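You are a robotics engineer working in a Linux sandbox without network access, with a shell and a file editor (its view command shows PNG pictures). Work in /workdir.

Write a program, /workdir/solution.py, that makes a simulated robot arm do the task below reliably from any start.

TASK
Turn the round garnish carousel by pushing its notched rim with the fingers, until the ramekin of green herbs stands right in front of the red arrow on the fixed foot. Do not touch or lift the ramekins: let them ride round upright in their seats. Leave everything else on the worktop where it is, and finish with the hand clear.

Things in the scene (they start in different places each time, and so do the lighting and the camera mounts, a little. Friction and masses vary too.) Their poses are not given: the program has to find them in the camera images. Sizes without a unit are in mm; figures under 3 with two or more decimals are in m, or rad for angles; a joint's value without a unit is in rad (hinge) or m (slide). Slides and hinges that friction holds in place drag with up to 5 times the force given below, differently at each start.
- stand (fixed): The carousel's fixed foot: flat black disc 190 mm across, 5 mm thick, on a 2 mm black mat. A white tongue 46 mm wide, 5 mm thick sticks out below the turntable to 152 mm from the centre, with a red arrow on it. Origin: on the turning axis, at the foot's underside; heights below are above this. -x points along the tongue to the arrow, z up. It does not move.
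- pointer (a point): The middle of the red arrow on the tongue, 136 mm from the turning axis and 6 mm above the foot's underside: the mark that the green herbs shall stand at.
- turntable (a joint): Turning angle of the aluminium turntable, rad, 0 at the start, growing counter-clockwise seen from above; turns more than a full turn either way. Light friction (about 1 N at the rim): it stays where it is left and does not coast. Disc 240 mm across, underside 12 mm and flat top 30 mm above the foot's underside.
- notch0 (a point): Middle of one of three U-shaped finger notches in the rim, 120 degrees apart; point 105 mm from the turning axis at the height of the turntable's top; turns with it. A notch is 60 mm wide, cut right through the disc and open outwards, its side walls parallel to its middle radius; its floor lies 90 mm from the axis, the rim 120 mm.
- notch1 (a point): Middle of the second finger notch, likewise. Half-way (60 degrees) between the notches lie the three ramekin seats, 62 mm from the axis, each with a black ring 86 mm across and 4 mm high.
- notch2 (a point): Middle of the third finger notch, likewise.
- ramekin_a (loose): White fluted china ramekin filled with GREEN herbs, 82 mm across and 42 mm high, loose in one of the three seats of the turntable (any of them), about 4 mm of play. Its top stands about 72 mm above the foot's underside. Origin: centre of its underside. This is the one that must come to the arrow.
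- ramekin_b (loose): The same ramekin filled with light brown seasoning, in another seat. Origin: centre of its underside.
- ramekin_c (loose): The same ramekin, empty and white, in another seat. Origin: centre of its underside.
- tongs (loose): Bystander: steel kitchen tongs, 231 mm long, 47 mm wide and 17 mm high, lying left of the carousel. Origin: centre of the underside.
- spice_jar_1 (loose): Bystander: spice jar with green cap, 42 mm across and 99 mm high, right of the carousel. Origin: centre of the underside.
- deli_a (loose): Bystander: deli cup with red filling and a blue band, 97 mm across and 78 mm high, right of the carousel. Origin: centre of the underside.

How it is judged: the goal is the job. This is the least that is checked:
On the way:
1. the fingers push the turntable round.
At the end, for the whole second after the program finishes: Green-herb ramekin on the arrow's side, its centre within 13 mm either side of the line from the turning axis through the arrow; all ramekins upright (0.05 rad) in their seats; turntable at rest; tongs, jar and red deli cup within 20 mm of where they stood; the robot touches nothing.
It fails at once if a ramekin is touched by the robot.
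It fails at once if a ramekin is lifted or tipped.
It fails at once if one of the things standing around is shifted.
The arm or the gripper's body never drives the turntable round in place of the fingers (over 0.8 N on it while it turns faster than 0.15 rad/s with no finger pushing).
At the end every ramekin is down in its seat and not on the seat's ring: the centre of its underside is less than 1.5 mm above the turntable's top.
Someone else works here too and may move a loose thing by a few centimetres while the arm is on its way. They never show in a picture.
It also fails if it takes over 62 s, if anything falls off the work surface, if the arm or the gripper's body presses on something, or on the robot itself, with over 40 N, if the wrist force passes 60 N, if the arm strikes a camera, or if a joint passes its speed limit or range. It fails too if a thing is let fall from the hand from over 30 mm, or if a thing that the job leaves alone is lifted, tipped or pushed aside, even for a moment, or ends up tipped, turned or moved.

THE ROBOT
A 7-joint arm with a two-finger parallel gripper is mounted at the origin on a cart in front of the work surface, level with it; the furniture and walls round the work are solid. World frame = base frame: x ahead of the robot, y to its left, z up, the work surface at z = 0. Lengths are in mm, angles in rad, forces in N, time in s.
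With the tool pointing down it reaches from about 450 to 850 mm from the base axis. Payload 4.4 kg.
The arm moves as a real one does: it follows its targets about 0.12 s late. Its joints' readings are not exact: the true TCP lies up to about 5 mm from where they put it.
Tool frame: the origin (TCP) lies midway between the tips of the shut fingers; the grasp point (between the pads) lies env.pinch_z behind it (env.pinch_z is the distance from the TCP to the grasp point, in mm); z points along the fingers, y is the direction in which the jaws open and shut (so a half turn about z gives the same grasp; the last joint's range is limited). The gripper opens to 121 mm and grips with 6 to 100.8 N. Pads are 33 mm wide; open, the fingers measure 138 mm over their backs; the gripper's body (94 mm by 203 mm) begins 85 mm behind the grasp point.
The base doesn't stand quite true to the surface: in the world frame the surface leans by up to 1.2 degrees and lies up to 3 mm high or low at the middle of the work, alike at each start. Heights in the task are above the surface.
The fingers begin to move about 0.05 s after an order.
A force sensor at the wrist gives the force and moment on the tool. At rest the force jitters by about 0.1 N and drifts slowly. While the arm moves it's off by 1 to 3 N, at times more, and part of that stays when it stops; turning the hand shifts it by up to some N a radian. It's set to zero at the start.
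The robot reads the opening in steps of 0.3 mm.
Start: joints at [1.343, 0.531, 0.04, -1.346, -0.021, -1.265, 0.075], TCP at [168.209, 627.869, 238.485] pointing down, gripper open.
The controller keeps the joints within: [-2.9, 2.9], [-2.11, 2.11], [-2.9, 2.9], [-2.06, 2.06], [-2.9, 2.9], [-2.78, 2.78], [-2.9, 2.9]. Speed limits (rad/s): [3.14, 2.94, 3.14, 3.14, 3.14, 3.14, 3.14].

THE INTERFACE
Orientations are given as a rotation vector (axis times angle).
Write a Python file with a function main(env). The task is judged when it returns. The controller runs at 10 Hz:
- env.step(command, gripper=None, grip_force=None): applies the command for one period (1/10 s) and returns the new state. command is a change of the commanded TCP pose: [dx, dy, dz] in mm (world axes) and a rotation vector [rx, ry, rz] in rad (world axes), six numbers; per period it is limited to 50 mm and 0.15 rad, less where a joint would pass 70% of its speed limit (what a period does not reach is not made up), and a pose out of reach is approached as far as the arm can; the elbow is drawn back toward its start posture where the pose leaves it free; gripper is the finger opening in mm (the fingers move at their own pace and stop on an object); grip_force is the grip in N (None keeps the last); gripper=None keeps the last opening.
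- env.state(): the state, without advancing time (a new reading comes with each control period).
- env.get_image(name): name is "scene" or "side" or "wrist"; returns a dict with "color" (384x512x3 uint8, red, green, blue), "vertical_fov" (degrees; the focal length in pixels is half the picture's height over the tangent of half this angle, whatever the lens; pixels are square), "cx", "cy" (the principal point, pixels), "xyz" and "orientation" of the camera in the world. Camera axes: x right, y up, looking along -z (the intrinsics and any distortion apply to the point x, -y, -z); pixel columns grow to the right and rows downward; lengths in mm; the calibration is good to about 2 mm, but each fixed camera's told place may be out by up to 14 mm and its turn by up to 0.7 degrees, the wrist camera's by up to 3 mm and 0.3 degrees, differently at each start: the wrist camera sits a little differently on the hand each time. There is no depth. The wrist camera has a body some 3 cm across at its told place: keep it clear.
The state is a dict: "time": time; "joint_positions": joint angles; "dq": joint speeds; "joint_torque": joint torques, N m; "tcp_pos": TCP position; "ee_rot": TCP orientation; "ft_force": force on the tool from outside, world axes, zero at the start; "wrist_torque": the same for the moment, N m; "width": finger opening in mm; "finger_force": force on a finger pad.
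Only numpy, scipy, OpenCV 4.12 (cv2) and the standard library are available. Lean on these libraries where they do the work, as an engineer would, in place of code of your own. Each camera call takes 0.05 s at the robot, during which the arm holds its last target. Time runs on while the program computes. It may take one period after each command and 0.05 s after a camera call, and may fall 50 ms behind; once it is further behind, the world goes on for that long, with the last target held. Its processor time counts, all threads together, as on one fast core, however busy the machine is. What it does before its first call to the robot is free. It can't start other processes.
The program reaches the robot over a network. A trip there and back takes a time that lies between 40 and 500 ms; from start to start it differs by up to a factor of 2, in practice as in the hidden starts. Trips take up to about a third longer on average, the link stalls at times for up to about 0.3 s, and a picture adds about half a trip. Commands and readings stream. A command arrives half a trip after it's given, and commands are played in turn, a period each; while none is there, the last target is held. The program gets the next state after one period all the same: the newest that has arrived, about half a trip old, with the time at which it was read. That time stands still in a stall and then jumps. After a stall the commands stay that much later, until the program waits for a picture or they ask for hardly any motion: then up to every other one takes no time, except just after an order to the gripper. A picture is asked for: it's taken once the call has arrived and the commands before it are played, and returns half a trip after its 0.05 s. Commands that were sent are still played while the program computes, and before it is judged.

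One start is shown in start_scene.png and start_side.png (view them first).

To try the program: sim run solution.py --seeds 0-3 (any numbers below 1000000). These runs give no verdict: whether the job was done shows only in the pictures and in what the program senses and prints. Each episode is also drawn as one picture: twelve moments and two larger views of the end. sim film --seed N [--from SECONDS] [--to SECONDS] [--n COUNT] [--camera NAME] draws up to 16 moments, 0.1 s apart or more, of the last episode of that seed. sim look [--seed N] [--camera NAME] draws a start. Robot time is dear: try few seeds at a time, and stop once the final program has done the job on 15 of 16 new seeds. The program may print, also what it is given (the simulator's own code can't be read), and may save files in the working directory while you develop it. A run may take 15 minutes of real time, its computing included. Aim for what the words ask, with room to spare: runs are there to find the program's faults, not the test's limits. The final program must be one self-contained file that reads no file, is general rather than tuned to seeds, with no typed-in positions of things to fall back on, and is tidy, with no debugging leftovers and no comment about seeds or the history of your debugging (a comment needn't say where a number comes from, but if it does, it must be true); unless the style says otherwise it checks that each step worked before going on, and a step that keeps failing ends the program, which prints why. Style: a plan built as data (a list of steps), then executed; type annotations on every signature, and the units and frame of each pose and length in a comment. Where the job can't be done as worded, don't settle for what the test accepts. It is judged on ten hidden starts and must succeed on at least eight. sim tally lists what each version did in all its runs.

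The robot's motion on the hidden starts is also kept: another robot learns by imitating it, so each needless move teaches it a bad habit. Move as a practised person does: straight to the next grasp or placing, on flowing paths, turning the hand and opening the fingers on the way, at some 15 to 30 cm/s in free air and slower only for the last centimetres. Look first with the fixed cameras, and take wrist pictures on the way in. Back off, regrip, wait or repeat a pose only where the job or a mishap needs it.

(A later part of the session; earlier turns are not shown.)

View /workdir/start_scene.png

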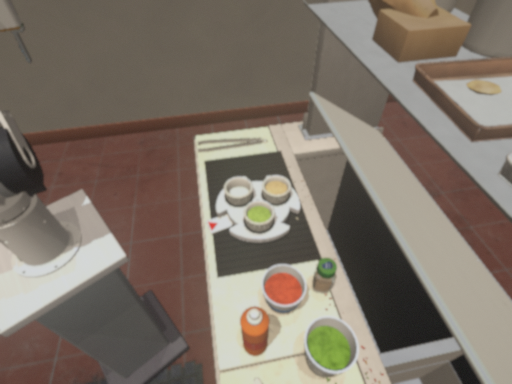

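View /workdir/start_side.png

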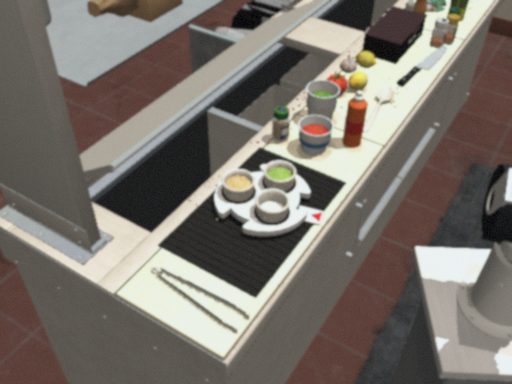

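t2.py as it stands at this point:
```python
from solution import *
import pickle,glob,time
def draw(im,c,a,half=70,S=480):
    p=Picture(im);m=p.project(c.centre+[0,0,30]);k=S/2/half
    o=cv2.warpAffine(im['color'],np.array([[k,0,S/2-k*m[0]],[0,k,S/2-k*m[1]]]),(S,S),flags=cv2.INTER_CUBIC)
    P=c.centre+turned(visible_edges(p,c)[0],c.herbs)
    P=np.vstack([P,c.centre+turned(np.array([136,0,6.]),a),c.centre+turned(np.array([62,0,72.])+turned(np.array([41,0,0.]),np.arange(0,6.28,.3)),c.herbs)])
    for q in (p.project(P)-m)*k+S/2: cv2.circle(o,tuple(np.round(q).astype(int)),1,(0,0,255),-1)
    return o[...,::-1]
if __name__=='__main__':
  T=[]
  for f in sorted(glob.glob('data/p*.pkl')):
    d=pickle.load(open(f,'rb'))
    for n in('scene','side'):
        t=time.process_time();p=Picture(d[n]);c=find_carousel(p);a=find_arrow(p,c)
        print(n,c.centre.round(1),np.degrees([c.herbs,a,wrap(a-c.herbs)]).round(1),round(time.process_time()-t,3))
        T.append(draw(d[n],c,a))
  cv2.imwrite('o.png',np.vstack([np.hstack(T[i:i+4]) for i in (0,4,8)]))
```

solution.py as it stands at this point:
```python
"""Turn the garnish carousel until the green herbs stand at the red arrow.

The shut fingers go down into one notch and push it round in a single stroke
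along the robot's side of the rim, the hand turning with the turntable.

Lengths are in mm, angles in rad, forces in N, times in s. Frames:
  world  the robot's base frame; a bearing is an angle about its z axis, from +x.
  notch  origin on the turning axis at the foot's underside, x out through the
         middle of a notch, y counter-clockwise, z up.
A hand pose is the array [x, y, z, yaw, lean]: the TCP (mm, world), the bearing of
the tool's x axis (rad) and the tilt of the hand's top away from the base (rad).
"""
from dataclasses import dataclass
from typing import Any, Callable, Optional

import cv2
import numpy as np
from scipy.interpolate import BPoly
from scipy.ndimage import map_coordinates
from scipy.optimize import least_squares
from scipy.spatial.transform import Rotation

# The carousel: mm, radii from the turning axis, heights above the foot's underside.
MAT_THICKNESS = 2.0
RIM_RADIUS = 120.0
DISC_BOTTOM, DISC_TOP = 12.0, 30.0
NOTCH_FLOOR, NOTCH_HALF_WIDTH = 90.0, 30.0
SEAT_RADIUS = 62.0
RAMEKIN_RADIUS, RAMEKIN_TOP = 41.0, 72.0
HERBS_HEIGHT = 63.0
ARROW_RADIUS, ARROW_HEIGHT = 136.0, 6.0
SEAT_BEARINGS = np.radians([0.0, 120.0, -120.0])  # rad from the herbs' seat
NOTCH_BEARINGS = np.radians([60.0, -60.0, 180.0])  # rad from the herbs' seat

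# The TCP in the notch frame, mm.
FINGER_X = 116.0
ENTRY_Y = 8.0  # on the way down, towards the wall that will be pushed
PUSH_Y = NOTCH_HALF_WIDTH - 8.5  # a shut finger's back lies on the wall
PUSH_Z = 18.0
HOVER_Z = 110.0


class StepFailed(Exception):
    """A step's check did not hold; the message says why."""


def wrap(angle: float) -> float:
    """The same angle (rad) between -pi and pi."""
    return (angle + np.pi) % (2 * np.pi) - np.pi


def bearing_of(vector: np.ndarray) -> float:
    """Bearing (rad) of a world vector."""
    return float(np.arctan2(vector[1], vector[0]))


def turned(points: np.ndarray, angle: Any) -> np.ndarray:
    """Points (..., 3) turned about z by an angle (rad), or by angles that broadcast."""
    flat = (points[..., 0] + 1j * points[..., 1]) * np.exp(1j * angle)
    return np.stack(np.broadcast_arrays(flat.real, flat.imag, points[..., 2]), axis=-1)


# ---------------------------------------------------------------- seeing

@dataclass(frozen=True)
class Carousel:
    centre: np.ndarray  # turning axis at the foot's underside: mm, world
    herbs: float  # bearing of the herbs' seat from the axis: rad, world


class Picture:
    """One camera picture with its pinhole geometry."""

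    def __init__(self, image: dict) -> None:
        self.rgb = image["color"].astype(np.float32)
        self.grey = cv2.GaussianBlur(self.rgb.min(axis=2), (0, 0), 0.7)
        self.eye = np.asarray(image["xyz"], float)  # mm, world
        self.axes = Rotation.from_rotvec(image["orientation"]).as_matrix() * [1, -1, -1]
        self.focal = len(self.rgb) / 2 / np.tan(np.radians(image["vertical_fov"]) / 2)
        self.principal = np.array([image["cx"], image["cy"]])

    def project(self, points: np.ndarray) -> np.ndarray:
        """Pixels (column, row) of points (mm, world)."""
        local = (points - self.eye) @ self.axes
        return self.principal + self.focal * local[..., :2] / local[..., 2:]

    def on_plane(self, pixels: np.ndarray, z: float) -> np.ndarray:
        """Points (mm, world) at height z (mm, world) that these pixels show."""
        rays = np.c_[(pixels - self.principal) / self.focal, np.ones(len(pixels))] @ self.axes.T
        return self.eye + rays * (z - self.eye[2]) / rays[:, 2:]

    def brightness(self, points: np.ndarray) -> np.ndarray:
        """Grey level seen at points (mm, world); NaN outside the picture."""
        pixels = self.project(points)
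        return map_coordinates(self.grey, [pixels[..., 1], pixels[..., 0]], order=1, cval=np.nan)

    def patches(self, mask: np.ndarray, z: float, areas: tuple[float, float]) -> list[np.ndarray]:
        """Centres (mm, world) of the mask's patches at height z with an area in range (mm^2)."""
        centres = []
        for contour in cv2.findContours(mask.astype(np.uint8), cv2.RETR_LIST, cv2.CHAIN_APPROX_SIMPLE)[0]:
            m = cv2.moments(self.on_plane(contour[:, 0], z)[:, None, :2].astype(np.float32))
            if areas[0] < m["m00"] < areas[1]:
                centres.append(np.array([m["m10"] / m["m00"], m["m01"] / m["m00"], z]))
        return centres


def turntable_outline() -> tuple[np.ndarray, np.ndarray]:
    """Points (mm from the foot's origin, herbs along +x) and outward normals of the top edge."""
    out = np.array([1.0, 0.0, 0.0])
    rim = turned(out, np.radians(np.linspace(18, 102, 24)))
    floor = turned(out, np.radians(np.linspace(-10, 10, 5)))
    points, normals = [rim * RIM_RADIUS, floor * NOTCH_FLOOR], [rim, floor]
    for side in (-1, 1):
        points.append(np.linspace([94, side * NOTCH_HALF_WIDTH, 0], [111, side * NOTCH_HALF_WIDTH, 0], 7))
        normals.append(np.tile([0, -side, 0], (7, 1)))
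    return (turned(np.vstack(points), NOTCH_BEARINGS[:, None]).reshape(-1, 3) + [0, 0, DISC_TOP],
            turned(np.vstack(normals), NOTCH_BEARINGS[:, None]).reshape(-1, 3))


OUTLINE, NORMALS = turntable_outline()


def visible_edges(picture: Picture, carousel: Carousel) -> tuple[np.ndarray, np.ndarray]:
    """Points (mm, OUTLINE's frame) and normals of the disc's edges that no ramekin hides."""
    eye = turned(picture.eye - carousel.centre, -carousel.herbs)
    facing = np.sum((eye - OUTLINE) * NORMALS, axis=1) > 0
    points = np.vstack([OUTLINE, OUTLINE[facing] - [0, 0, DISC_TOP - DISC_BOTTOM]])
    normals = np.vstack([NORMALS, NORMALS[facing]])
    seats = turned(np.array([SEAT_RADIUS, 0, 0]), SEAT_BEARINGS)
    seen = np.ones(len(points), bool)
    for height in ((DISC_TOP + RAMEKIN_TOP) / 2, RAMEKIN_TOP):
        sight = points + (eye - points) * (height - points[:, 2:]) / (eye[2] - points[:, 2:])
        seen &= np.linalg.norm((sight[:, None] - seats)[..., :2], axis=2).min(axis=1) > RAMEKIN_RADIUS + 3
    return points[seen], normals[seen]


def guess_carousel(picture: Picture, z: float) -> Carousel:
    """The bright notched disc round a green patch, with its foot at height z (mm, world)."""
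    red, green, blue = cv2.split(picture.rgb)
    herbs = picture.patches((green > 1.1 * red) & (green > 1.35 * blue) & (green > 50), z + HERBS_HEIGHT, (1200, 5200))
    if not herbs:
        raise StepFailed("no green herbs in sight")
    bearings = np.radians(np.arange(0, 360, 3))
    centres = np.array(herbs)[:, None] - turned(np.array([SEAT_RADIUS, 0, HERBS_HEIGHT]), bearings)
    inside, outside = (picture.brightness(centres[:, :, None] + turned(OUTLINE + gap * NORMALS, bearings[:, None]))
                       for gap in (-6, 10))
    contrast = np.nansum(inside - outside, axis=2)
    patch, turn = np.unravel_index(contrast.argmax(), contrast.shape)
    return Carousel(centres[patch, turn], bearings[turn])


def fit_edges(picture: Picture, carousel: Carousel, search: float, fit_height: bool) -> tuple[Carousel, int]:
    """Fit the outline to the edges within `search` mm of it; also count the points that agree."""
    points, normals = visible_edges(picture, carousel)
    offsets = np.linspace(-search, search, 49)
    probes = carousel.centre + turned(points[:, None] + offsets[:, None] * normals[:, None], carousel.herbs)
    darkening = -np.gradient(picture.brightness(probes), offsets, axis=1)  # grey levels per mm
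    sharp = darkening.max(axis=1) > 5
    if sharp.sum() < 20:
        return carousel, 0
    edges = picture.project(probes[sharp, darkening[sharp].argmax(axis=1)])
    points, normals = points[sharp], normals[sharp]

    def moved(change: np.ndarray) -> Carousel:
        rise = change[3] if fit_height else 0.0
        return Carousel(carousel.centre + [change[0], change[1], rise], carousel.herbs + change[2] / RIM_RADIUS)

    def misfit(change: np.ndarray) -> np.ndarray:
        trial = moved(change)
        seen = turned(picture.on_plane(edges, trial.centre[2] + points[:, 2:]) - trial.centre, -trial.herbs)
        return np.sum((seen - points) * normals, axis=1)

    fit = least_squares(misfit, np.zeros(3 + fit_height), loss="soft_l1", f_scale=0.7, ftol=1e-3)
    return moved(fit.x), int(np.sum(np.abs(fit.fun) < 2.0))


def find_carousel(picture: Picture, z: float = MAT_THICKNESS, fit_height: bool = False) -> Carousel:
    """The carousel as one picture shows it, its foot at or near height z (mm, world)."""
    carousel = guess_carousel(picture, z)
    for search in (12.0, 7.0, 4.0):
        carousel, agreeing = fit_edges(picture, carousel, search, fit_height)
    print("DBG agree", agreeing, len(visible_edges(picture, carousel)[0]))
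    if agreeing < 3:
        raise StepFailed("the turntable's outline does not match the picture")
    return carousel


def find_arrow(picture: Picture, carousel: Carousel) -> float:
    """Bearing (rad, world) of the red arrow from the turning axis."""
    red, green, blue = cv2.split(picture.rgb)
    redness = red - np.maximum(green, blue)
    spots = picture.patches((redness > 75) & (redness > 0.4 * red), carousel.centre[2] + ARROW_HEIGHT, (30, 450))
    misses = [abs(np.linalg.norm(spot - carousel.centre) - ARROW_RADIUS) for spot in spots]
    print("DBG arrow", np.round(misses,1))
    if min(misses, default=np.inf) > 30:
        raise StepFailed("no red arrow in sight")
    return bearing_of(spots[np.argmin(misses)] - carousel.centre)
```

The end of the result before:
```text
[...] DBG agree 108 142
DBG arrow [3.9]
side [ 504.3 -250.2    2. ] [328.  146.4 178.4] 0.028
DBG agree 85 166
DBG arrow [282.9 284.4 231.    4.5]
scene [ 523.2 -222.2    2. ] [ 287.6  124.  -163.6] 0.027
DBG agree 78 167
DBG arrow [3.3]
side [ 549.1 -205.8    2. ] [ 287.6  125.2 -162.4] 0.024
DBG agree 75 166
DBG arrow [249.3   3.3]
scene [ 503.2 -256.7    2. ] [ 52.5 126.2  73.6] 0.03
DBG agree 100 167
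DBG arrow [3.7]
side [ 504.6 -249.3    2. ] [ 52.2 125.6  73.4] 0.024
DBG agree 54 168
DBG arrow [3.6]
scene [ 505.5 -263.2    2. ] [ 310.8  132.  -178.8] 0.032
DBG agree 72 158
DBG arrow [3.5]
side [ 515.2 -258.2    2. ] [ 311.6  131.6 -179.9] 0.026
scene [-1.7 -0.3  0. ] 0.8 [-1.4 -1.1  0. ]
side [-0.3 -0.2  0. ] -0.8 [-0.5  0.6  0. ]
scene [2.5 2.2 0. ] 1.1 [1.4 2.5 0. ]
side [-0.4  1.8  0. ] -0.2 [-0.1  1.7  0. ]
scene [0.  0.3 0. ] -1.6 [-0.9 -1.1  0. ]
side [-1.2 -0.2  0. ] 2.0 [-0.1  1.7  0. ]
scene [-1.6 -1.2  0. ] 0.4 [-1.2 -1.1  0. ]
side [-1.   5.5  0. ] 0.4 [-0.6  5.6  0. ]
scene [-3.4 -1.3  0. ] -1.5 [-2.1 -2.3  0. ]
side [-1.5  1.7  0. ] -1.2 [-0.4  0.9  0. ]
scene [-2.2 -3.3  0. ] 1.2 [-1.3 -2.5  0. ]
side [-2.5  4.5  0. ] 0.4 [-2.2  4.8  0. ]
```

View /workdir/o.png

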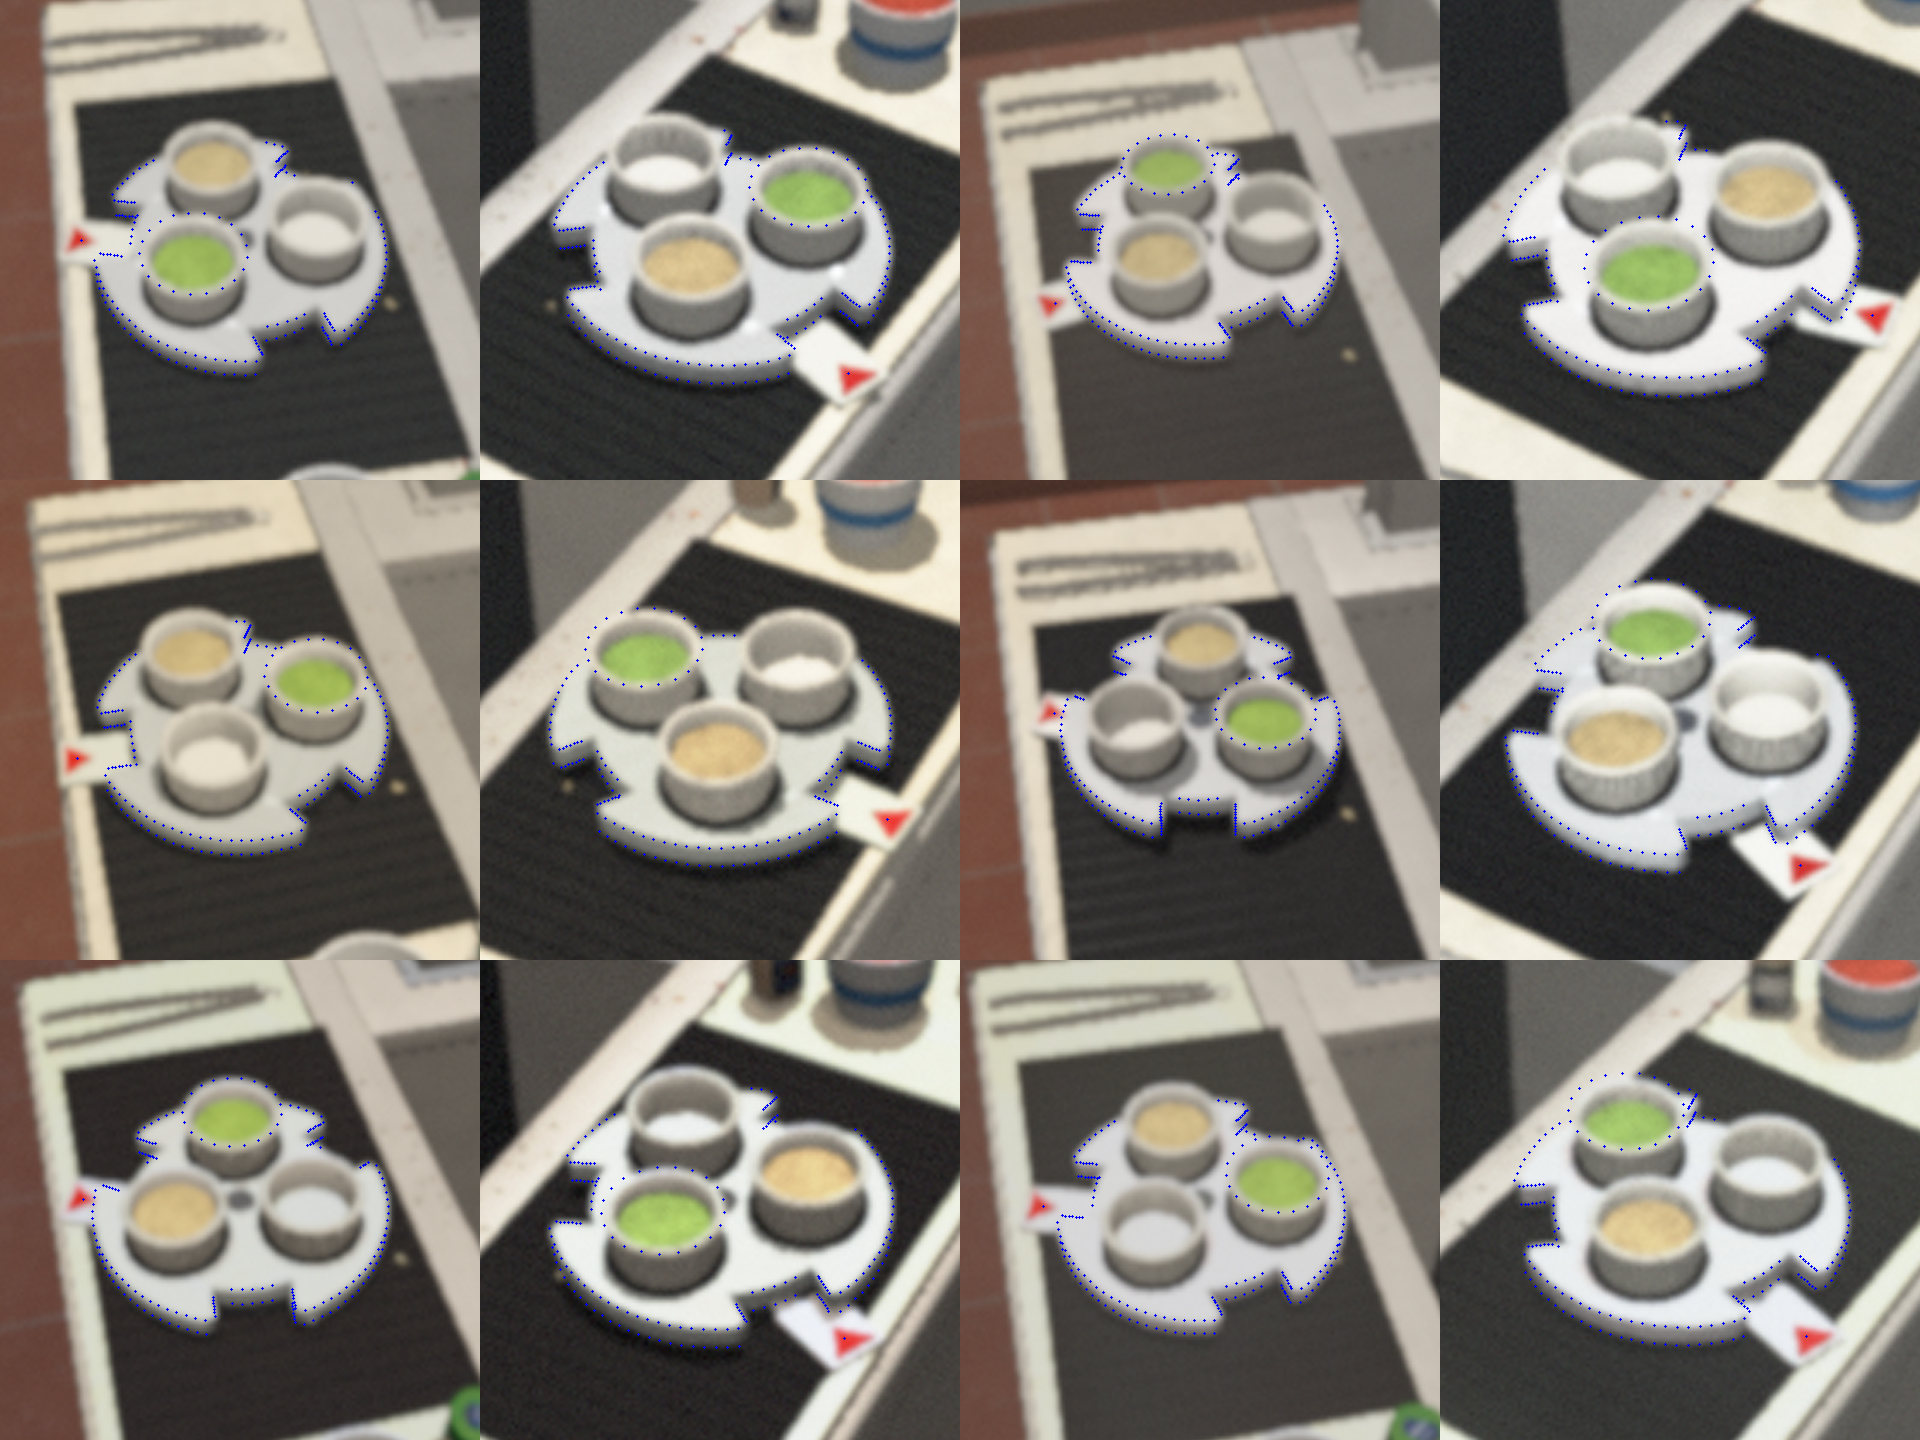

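```bash
cd /workdir; python3 - <<'E'
s=open('solution.py').read()
s=s.replace("if agreeing < 3:","if agreeing < 30:").replace("default=np.inf) > 30","default=np.inf) > 14")
s=s.replace("from typing import Any, Callable, Optional","from typing import Any, Callable")
s=s.replace('''HOVER_Z = 110.0
''','''HOVER_Z = 115.0

PERIOD = 0.1  # s
TRAVEL_SPEED, LIFT_SPEED, WORK_SPEED = 290.0, 200.0, 130.0  # mm/s
YAW_RATE = 1.2  # rad/s
UPRIGHT_REACH = 540.0  # mm from the base axis at which the hand points straight down
LEAN_RATE = 0.0013  # rad per mm of reach
GRIP_FORCE = 25.0  # N
AIM_TOLERANCE = 6.0  # mm of the herbs' seat from its place before the arrow
MAX_FAILURES = 3  # of any one step
''')
s+='''

# ---------------------------------------------------------------- moving

def hand_pose(centre: np.ndarray, notch: float, y: float, z: float) -> np.ndarray:
    """Hand pose facing the axis `centre` (mm, world), with the TCP at y, z (mm, notch frame).

    `notch` is the notch's angle (rad, counter-clockwise) from the rim's point nearest the base.
    The lean keeps the wrist within reach on the near side and clear of the furniture on the far side.
    """
    yaw = bearing_of(centre) + notch
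    tcp = centre + turned(np.array([FINGER_X, y, z]), yaw + np.pi)
    return np.array([*tcp, yaw, LEAN_RATE * (UPRIGHT_REACH - np.hypot(*tcp[:2]))])


def tool_rotation(pose: np.ndarray) -> Rotation:
    """The tool's orientation (world) in a hand pose."""
    lean = Rotation.from_rotvec(turned(np.array([0, pose[4], 0]), bearing_of(pose)))
    return lean * Rotation.from_euler("xz", [np.pi, pose[3]])


def curve(*controls: np.ndarray) -> np.ndarray:
    """Closely spaced points of the Bezier curve with these control points, in their units."""
    return BPoly(np.array(controls)[:, None], [0, 1])(np.linspace(0, 1, 100))


class Arm:
    """Streams paths of hand poses to the robot, with the fingers shut."""

    def __init__(self, env: Any) -> None:
        self.env = env
        self.state = env.state()
        self.rotation = Rotation.from_rotvec(self.state["ee_rot"])  # commanded, world
        self.pose = np.array([*self.state["tcp_pos"], bearing_of(self.rotation.apply([1, 0, 0])), 0.0])

    def command(self, pose: np.ndarray) -> None:
        """Aim at a hand pose for one period."""
        rotation = tool_rotation(pose)
        change = np.r_[pose[:3] - self.pose[:3], (rotation * self.rotation.inv()).as_rotvec()]
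        self.state = self.env.step(change, gripper=0.0, grip_force=GRIP_FORCE)
        self.pose, self.rotation = pose, rotation

    def follow(self, path: np.ndarray, speed: float, ramp: float, max_force: float = np.inf) -> None:
        """Run along hand poses at `speed` (mm/s), easing in and out over `ramp` (s).

        Stops if the wrist force changes by more than `max_force` (N).
        """
        steps = np.diff(path, axis=0)
        times = np.maximum(np.linalg.norm(steps[:, :3], axis=1) / speed, np.abs(steps[:, 3]) / YAW_RATE)
        times = np.r_[0, np.cumsum(times)]
        pace = np.convolve(np.ones(int(times[-1] / PERIOD) + 1), np.hanning(round(ramp / PERIOD) + 2)[1:-1])
        force = np.array(self.state["ft_force"])
        for time in times[-1] * np.cumsum(pace) / pace.sum():
            self.command(np.array([np.interp(time, times, column) for column in path.T]))
            if np.linalg.norm(self.state["ft_force"] - force) > max_force:
                raise StepFailed(f"the hand met more than {max_force:.0f} N")

    def check_arrival(self, tolerance: float) -> None:
        """Give the TCP up to a second to come within `tolerance` (mm) of its target."""
        for _ in range(round(1 / PERIOD)):
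            if np.linalg.norm(self.state["tcp_pos"] - self.pose[:3]) < tolerance:
                return
            self.command(self.pose)
        raise StepFailed("the hand did not reach its target")


# ---------------------------------------------------------------- the job

@dataclass
class Job:
    """What the steps share."""
    arm: Arm
    carousel: Carousel | None = None
    arrow: float = 0.0  # bearing of the arrow from the axis: rad, world
    notch: float = 0.0  # the notch to push: rad from the herbs' seat

    def picture(self, camera: str) -> Picture:
        return Picture(self.arm.env.get_image(camera))

    def stroke(self, notch: float) -> np.ndarray:
        """Start and end of a notch's way round: rad from the rim's point nearest the base."""
        nearest = bearing_of(-self.carousel.centre)
        return notch + np.array([wrap(self.carousel.herbs - nearest), wrap(self.arrow - nearest)])

    def stroke_pose(self, progress: float, y: float, z: float) -> np.ndarray:
        """Hand pose at a share of the stroke; y (towards the pushed wall) and z in mm, notch frame."""
        start, end = self.stroke(self.notch)
        return hand_pose(self.carousel.centre, start + progress * (end - start), np.sign(end - start) * y, z)


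def survey(job: Job) -> None:
    """Find the carousel and the arrow with the fixed cameras."""
    centres, bearings = [], []
    for camera in ("side", "scene"):
        picture = job.picture(camera)
        try:
            carousel = find_carousel(picture)
            bearings.append([carousel.herbs, find_arrow(picture, carousel)])
            centres.append(carousel.centre)
        except StepFailed as reason:
            print(f"{camera} camera: {reason}")
    if not centres or np.linalg.norm(centres[0] - centres[-1]) > 70:
        raise StepFailed("the fixed cameras give no consistent view of the carousel")
    herbs, job.arrow = circmean(bearings, axis=0)
    job.carousel = Carousel(np.mean(centres, axis=0), herbs)


def approach(job: Job) -> None:
    """Swing round the base to above the notch whose way keeps nearest the robot."""
    job.notch = min(NOTCH_BEARINGS, key=lambda notch: np.abs(job.stroke(notch)).max())
    # Hand poses with x, y replaced by the reach (mm) and bearing (rad) from the base.
    start, end = (np.array([np.hypot(*pose[:2]), bearing_of(pose), *pose[2:]])
                  for pose in (job.arm.pose, job.stroke_pose(0, ENTRY_Y, HOVER_Z)))
    middle = (start + end) / 2
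    chord_reach = middle[0] * np.cos((end[1] - start[1]) / 2)
    middle[0] = max(chord_reach, min(middle[0], INNER_REACH))
    middle[2] = max(start[2], end[2])
    path = curve(start, middle, end)
    path[:, :2] = path[:, :1] * np.c_[np.cos(path[:, 1]), np.sin(path[:, 1])]
    job.arm.follow(path, TRAVEL_SPEED, ramp=0.7, max_force=25.0)
    job.arm.check_arrival(10.0)
    if job.arm.state["width"] > 2.0:
        raise StepFailed("the fingers did not shut")


def sight_notch(job: Job) -> None:
    """Measure the carousel closely with the wrist camera."""
    seen = find_carousel(job.picture("wrist"), fit_height=True)
    print("DBG sight", seen.centre.round(1), (seen.centre-job.carousel.centre).round(1), np.degrees(wrap(seen.herbs-job.carousel.herbs)).round(1), np.degrees(job.stroke(job.notch)).round())
    if np.linalg.norm(seen.centre - job.carousel.centre) > 40 or abs(wrap(seen.herbs - job.carousel.herbs)) > 0.2:
        raise StepFailed("the notch is not under the fingers")
    job.carousel = seen


def enter_notch(job: Job) -> None:
    """Lower the fingers into the notch, clear of its walls."""
    above, inside = (job.stroke_pose(0, ENTRY_Y, z) for z in (RAMEKIN_TOP, PUSH_Z))
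    job.arm.follow(curve(job.arm.pose, above, above, inside), WORK_SPEED, ramp=0.5, max_force=10.0)
    job.arm.check_arrival(8.0)


def push_round(job: Job) -> None:
    """Take up the gap to the notch's wall and push it round to the end of the stroke."""
    arc = [job.stroke_pose(progress, PUSH_Y, PUSH_Z) for progress in np.linspace(0, 1, 100)]
    job.arm.follow(np.array([job.arm.pose, *arc]), WORK_SPEED, ramp=0.8, max_force=20.0)
    job.arm.check_arrival(4.0)


def withdraw(job: Job) -> None:
    """Ease off the wall and lift the fingers clear."""
    start, end = job.stroke(job.notch)
    eased = job.arm.pose.copy()
    eased[:3] += turned(np.array([0, np.sign(end - start) * RELEASE_GAP, 0]), eased[3])
    clear = eased.copy()
    clear[2] = job.carousel.centre[2] + HOVER_Z
    job.arm.follow(curve(job.arm.pose, eased, eased, clear), LIFT_SPEED, ramp=0.4)
    job.arm.check_arrival(15.0)


def inspect(job: Job) -> None:
    """Check that the herbs stand at the arrow, with the first camera that shows both."""
    for camera in ("wrist", "side", "scene"):
        picture = job.picture(camera)
        try:
            carousel = find_carousel(picture, fit_height=camera == "wrist")
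            job.carousel, job.arrow = carousel, find_arrow(picture, carousel)
            break
        except StepFailed as reason:
            print(f"{camera} camera: {reason}")
    else:
        raise StepFailed("no camera shows both the herbs and the arrow")
    miss = SEAT_RADIUS * wrap(job.carousel.herbs - job.arrow)  # mm, counter-clockwise
    if abs(miss) > AIM_TOLERANCE:
        raise StepFailed(f"the herbs stand {miss:+.0f} mm from the arrow's line")
    print(f"Done: the herbs stand {miss:+.1f} mm from the arrow's line.")


@dataclass(frozen=True)
class Step:
    action: Callable[[Job], None]  # raises StepFailed if it did not work
    on_failure: Callable[[Job], None]  # the step at which the plan then resumes


PLAN = [
    Step(survey, on_failure=survey),
    Step(approach, on_failure=survey),
    Step(sight_notch, on_failure=survey),
    Step(enter_notch, on_failure=withdraw),
    Step(push_round, on_failure=withdraw),
    Step(withdraw, on_failure=withdraw),
    Step(inspect, on_failure=approach),
]


def execute(plan: list[Step], job: Job) -> None:
    """Run the steps in order; a step that keeps failing ends the program."""
    actions = [step.action for step in plan]
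    failures = [0] * len(plan)
    index = 0
    while index < len(plan):
        step = plan[index]
        try:
            step.action(job)
            index += 1
        except StepFailed as reason:
            failures[index] += 1
            print(f"{step.action.__name__} failed: {reason}")
            if failures[index] == MAX_FAILURES:
                print(f"Giving up: {step.action.__name__} failed {MAX_FAILURES} times.")
                return
            index = actions.index(step.on_failure)


def main(env: Any) -> None:
    cv2.setNumThreads(1)
    execute(PLAN, Job(Arm(env)))
'''
s=s.replace("import Rotation\n","import Rotation\nfrom scipy.stats import circmean\n")
s=s.replace("UPRIGHT_REACH = 540","INNER_REACH = 450.0  # mm from the base axis, the least with the hand pointing down\nUPRIGHT_REACH = 540")
s=s.replace("PUSH_Z = 18.0","RELEASE_GAP = 6.0  # from that wall, on the way up\nPUSH_Z = 18.0")
s=s.replace('''def find_carousel(picture: Picture, z: float = MAT_THICKNESS, fit_height: bool = False) -> Carousel:
    """The carousel as one picture shows it, its foot at or near height z (mm, world)."""
    carousel = guess_carousel(picture, z)''','''def find_carousel(picture: Picture, fit_height: bool = False) -> Carousel:
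    """The carousel as one picture shows it; from close by, its size also gives its height."""
    carousel = guess_carousel(picture, MAT_THICKNESS)''')
open('solution.py','w').write(s)
E
cat > wrap.txt <<'E'

_main=main
class Log:
    def __init__(s,e): s.e=e;s.st=[];s.im=[]
    def state(s): return s.e.state()
    def step(s,c,**k):
        r=s.e.step(c,**k);s.st.append((np.array(c),r));return r
    def get_image(s,n):
        r=s.e.get_image(n);s.im.append((n,len(s.st),r));return r
def main(env):
    import pickle
    L=Log(env)
    try: _main(L)
    finally:
        q=np.array([r['joint_positions'] for c,r in L.st]);F=np.array([r['ft_force'] for c,r in L.st])
        print('qmax',np.abs(q).max(0).round(2),'F',np.abs(F).max(0).round(1))
        for n in ('side','scene'):
            p=Picture(L.get_image(n))
            try:
                c=find_carousel(p);print('CHECK',n,round(62*wrap(c.herbs-find_arrow(p,c)),1))
            except StepFailed as e: print('CHECK',n,e)
        tag='%.1f'%L.im[0][2]['xyz'][0];print('tag',tag)
        pickle.dump((L.st,L.im),open(f'/workdir/data/r{tag}.pkl','wb'))
E
python3 --version; cat solution.py wrap.txt > dev.py; sim run dev.py --seeds 3
```

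```text
Python 3.13.15
seed 3: ran (10.27 s)
  peaks (forces smoothed over 0.04 s; joint_speed as a share of its limit): {'wrist_N': 5.89, 'joint_speed': 0.32}
  printed:
    DBG agree 111 157
    DBG arrow [5.5]
    DBG agree 74 162
    DBG arrow [236.8   2.1]
    DBG agree 85 147
    DBG sight [ 5.047e+02 -2.556e+02 -3.000e-01] [ 6.1  8.6 -2.3] 0.7 [-19. -80.]
    DBG agree 86 140
    DBG arrow [5.1]
    Done: the herbs stand -0.5 mm from the arrow's line.
    qmax [1.34 0.79 0.5  1.91 0.52 1.26 1.4 ] F [4.4 5.8 2.8]
    DBG agree 94 167
    DBG arrow [4.8]
    CHECK side 0.3
    DBG agree 78 157
    DBG arrow [236.3   1.5]
    CHECK scene -0.2
    tag 475.5
seed 3 drawn, picture: /workdir/pics/film_7_3.png
1 run
```

```bash
cd /workdir; cat > t4.py <<'E'
from t2 import *
import sys
T=[]
for tag in sys.argv[1:]:
  st,im=pickle.load(open(f'data/r{tag}.pkl','rb'))
  for n,k,i in im:
    if n!='wrist':continue
    p=Picture(i);o=cv2.resize(i['color'][...,::-1],None,fx=2,fy=2)
    try:
      c=find_carousel(p,True);print(tag,k,c)
      for q in p.project(c.centre+turned(visible_edges(p,c)[0],c.herbs))*2+.5: cv2.circle(o,tuple(np.round(q).astype(int)),2,(0,0,255),-1)
    except StepFailed as e: print(e)
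    T.append(o[:540])
if len(T)%2:T.append(T[0]*0)
cv2.imwrite('o.png',np.vstack([np.hstack(T[i:i+2]) for i in range(0,len(T),2)]))
if len(sys.argv)==2:
  np.set_printoptions(suppress=True,precision=1,linewidth=200)
  P=st[0][1]['tcp_pos'].copy()
  for c,r in st:
    P+=c[:3];print('%.2f'%r['time'],round(np.linalg.norm(c[:3])*10),P,r['tcp_pos'],r['ft_force'],round(r['joint_positions'][3],2),round(r['width'],1))
E
python3 t4.py 475.5
```

View /workdir/o.png

View /workdir/pics/film_7_3.png

```text
DBG agree 85 147
475.5 38 Carousel(centre=array([ 5.04732634e+02, -2.55575226e+02, -3.32422632e-01]), herbs=np.float64(3.38757404974486))
DBG agree 86 140
475.5 78 Carousel(centre=array([ 5.05128661e+02, -2.57682722e+02, -9.23126579e-02]), herbs=np.float64(2.3224045860770124))
0.40 11 [168.9 626.9 238.2] [168.1 627.6 238.2] [-0.  -0.1  0. ] -1.35 121.1
0.52 46 [172.7 624.3 238.2] [168.1 627.6 238.3] [-0.2 -0.2 -0.3] -1.35 117.6
0.62 108 [181.5 618.  238.2] [168.5 627.2 238.5] [-0.7  0.2  0.5] -1.35 103.3
0.71 180 [195.9 607.2 238.1] [171.4 625.1 238.4] [-0.9  0.9 -0.5] -1.35 88.3
0.82 241 [214.8 592.2 237.9] [180.5 618.5 238.2] [-0.9  1.8 -1.2] -1.36 70.5
0.92 277 [235.8 574.2 237.5] [194.9 608.  238.2] [-1.2  2.1 -0.8] -1.37 53.9
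1.02 288 [257.  554.7 237. ] [213.9 593.2 238.1] [-0.3  2.  -0.4] -1.39 37.7
1.10 288 [277.3 534.4 236.2] [231.  579.1 238.2] [ 1.2  0.1 -0.9] -1.41 23.8
1.21 288 [296.8 513.3 235.3] [251.4 560.8 237.7] [-0.2  0.3 -1. ] -1.43 6.2
1.32 288 [315.4 491.4 234.2] [273.1 539.4 236.8] [-0.2  0.1  0.4] -1.45 0.5
1.42 288 [333.1 468.8 232.9] [293.  518.4 236. ] [ 1.2 -0.3  0.3] -1.47 0.5
1.51 288 [349.9 445.5 231.4] [310.3 498.5 235. ] [-0.7 -0.9 -1.8] -1.49 0.5
1.62 288 [365.7 421.5 229.6] [329.8 474.2 233.7] [-0.2  0.   1.4] -1.51 0.5
1.72 288 [380.4 396.9 227.6] [346.7 451.  232.2] [ 1.9 -0.6  1.7] -1.53 0.5
1.82 288 [394.2 371.7 225.4] [362.7 427.2 230.5] [ 0.6 -0.3 -0.4] -1.55 0.5
1.92 288 [406.8 346.  222.9] [377.7 402.7 228.6] [ 1.  -1.3 -1.7] -1.57 0.5
2.02 288 [418.3 319.8 220.1] [391.6 377.6 226.4] [-0.4  1.4  0.9] -1.59 0.5
2.11 288 [428.7 293.1 217.1] [403.4 354.2 224.2] [-1.4  0.8  0.6] -1.61 0.5
2.21 288 [437.9 266.1 213.8] [415.2 328.2 221.6] [ 0.3 -0.3 -0.2] -1.62 0.5
2.29 288 [445.9 238.7 210.1] [424.2 306.1 219.1] [ 1.9 -0.2  0.3] -1.64 0.5
2.42 288 [452.8 211.1 206.2] [436.2 272.5 215.1] [-0.4 -1.2  2.8] -1.66 0.5
2.49 288 [458.5 183.2 202. ] [442.6 252.1 212.5] [-0.7 -1.7 -1.1] -1.67 0.5
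2.62 288 [462.9 155.2 197.4] [451.6 217.6 207.8] [ 0.3 -0.  -1.9] -1.69 0.5
2.71 288 [466.2 127.  192.5] [457.1 192.2 204.2] [ 0.9 -0.6 -1.2] -1.7 0.5
2.82 288 [468.2  98.8 187.3] [462.4 161.9 199.8] [ 0.3 -0.  -0.2] -1.72 0.5
2.91 288 [469.   70.6 181.7] [465.7 136.2 195.5] [-0.8 -0.3 -2.3] -1.73 0.5
3.00 288 [468.7  42.5 175.8] [467.9 110.3 190.8] [-0.4 -0.5 -0.9] -1.74 0.5
3.11 288 [467.2  14.4 169.6] [469.3  79.8 184.9] [-2.5  0.8 -1. ] -1.76 0.5
3.21 288 [464.5 -13.4 163. ] [469.3  51.7 179.1] [-0.5 -1.7 -0.3] -1.77 0.5
3.32 288 [460.6 -41.1 156.1] [468.   21.3 172.5] [ 1.7 -2.1  0.3] -1.78 0.5
3.39 288 [455.6 -68.5 148.9] [466.3   0.3 167.6] [-0.9 -2.3 -0.6] -1.78 0.5
3.49 288 [449.5 -95.5 141.4] [463.  -27.4 160.9] [-0.3 -1.1  0.4] -1.79 0.5
3.62 277 [ 442.5 -121.3  133.8] [457.2 -61.7 152. ] [ 0.4 -0.8 -0.2] -1.8 0.5
3.72 241 [ 435.7 -143.4  127. ] [451.4 -88.8 144.6] [ 0.9 -1.5  0.5] -1.81 0.5
3.82 180 [ 430.1 -159.7  121.9] [ 444.6 -114.9  137.1] [ 2.5 -0.5  0.3] -1.81 0.5
3.92 108 [ 426.6 -169.3  118.7] [ 437.5 -138.   130.1] [ 1.  -0.5  1. ] -1.82 0.5
4.02 46 [ 425.  -173.5  117.3] [ 431.2 -156.   124.5] [ 0.5 -3.2 -0.3] -1.82 0.5
4.11 11 [ 424.7 -174.4  117. ] [ 427.  -167.3  121. ] [-0.2 -1.9 -0.3] -1.82 0.5
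4.42 10 [ 424.8 -174.3  116. ] [ 425.  -173.6  117.3] [-0.3 -0.5 -0.2] -1.82 0.5
4.52 42 [ 425.2 -173.6  111.9] [ 425.  -173.6  117.1] [-0.6 -0.6 -0.3] -1.82 0.5
4.63 83 [ 426.1 -172.2  103.7] [ 425.3 -173.4  115.7] [-0.8 -0.5 -0. ] -1.83 0.5
4.73 115 [ 427.4 -170.3   92.5] [ 426.2 -172.7  112. ] [-0.1 -0.5  0.3] -1.83 0.5
4.83 125 [ 428.5 -168.6   80.1] [ 426.9 -171.9  104. ] [-0.6  0.  -0.6] -1.84 0.5
4.92 125 [ 429.3 -167.5   67.7] [ 427.4 -170.3   94.5] [ 0.2 -0.5 -1.2] -1.85 0.5
5.03 125 [ 429.6 -166.9   55.2] [ 428.4 -168.8   83.1] [ 0.9 -0.9 -0.6] -1.86 0.5
5.12 125 [ 429.7 -166.7   42.7] [ 429.2 -167.4   70.8] [ 0.5 -1.1 -0.2] -1.87 0.5
5.22 115 [ 429.8 -166.7   31.2] [ 429.6 -166.7   58.2] [-0.2 -2.5  0. ] -1.88 0.5
5.32 83 [ 429.8 -166.7   22.9] [ 429.7 -166.5   46.9] [ 0.5 -1.6  0.1] -1.89 0.5
5.42 42 [ 429.8 -166.7   18.7] [ 429.7 -166.4   34.3] [-0.2 -0.5 -0.2] -1.9 0.5
5.53 10 [ 429.8 -166.7   17.7] [ 429.5 -166.4   25.3] [-0.2 -0.6 -1.2] -1.9 0.5
5.62 3 [ 430.  -166.5   17.7] [ 429.4 -166.4   20.1] [ 0.  -0.8 -0.8] -1.91 0.5
5.72 15 [ 431.1 -165.4   17.7] [ 429.7 -166.5   18.4] [-0.3 -0.5 -0.1] -1.91 0.5
5.83 36 [ 433.7 -162.9   17.7] [ 430.1 -166.5   18.2] [ 0.1 -0.6 -0.1] -1.91 0.5
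5.93 64 [ 438.3 -158.5   17.7] [ 430.6 -165.7   18.2] [-0.2 -0.6 -0.1] -1.91 0.5
6.03 91 [ 445.8 -153.4   17.7] [ 432.8 -163.2   18.1] [-1.  -1.2 -0. ] -1.91 0.5
6.12 113 [ 455.8 -148.2   17.7] [ 437.3 -159.    18. ] [-0.6 -2.  -0.7] -1.9 0.5
6.23 124 [ 467.4 -143.7   17.7] [ 445.1 -154.4   18. ] [-4.  -4.3 -0.9] -1.89 0.5
6.33 128 [ 479.7 -140.3   17.7] [ 454.5 -149.8   18. ] [-3.1 -4.3 -1.5] -1.88 0.5
6.43 128 [ 492.3 -138.3   17.7] [ 465.6 -145.4   17.9] [-1.9 -5.5 -0.9] -1.86 0.5
6.53 128 [ 505.  -137.6   17.7] [ 477.5 -142.    17.8] [-4.  -5.8 -0.4] -1.84 0.5
6.62 128 [ 517.8 -138.3   17.7] [ 488.7 -139.9   17.8] [-2.9 -4.5  0.6] -1.82 0.5
6.72 124 [ 530.  -140.3   17.7] [ 501.1 -138.8   17.7] [-3.  -4.7 -0.4] -1.8 0.5
6.82 113 [ 540.9 -143.3   17.7] [ 512.5 -138.9   17.6] [-4.3 -5.6 -0. ] -1.78 0.5
6.93 91 [ 549.5 -146.4   17.7] [ 526.1 -140.5   17.5] [-3.9 -4.7  0.5] -1.75 0.5
7.03 64 [ 555.3 -149.    17.7] [ 536.2 -142.5   17.4] [-4.2 -4.9  0.3] -1.74 0.5
7.13 36 [ 558.6 -150.6   17.7] [ 545.1 -144.6   17.2] [-3.3 -3.2 -1.4] -1.72 0.5
7.23 15 [ 559.9 -151.3   17.7] [ 551.6 -147.    17.2] [-2.8 -1.9 -2.2] -1.71 0.5
7.32 3 [ 560.2 -151.4   17.7] [ 555.1 -148.6   17.2] [-4.4 -1.9  0. ] -1.71 0.5
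7.43 0 [ 560.2 -151.4   17.7] [ 557.9 -149.8   16.9] [-4.1 -1.4  1.3] -1.7 0.5
7.53 27 [ 557.7 -150.6   18.2] [ 559.5 -150.4   17.2] [-4.1 -2.4 -2.6] -1.7 0.5
7.63 98 [ 555.3 -149.9   27.7] [ 559.9 -150.4   17.5] [-3.2 -1.3 -2.7] -1.71 0.5
7.73 172 [ 554.7 -149.7   44.9] [ 559.7 -150.    18.6] [ 0.1 -1.2 -1.1] -1.71 0.5
7.82 199 [ 554.5 -149.7   64.8] [ 558.  -149.6   23.6] [-0.9 -1.6 -1.3] -1.72 0.5
7.93 199 [ 554.5 -149.6   84.7] [ 555.  -149.2   39.3] [-2.  -0.1 -0.4] -1.72 0.5
8.03 172 [ 554.5 -149.6  101.9] [ 554.9 -148.9   58.5] [-1.  -1.3 -0.3] -1.71 0.5
8.12 100 [ 554.5 -149.6  111.9] [ 555.3 -149.1   77.2] [-0.2 -1.4  1.1] -1.7 0.5
8.23 28 [ 554.5 -149.6  114.7] [ 555.5 -149.5   97.1] [-1.3  0.2  1.1] -1.68 0.5
8.32 0 [ 554.5 -149.6  114.7] [ 555.5 -150.   109.1] [-0.5 -1.1  1.7] -1.68 0.5
```

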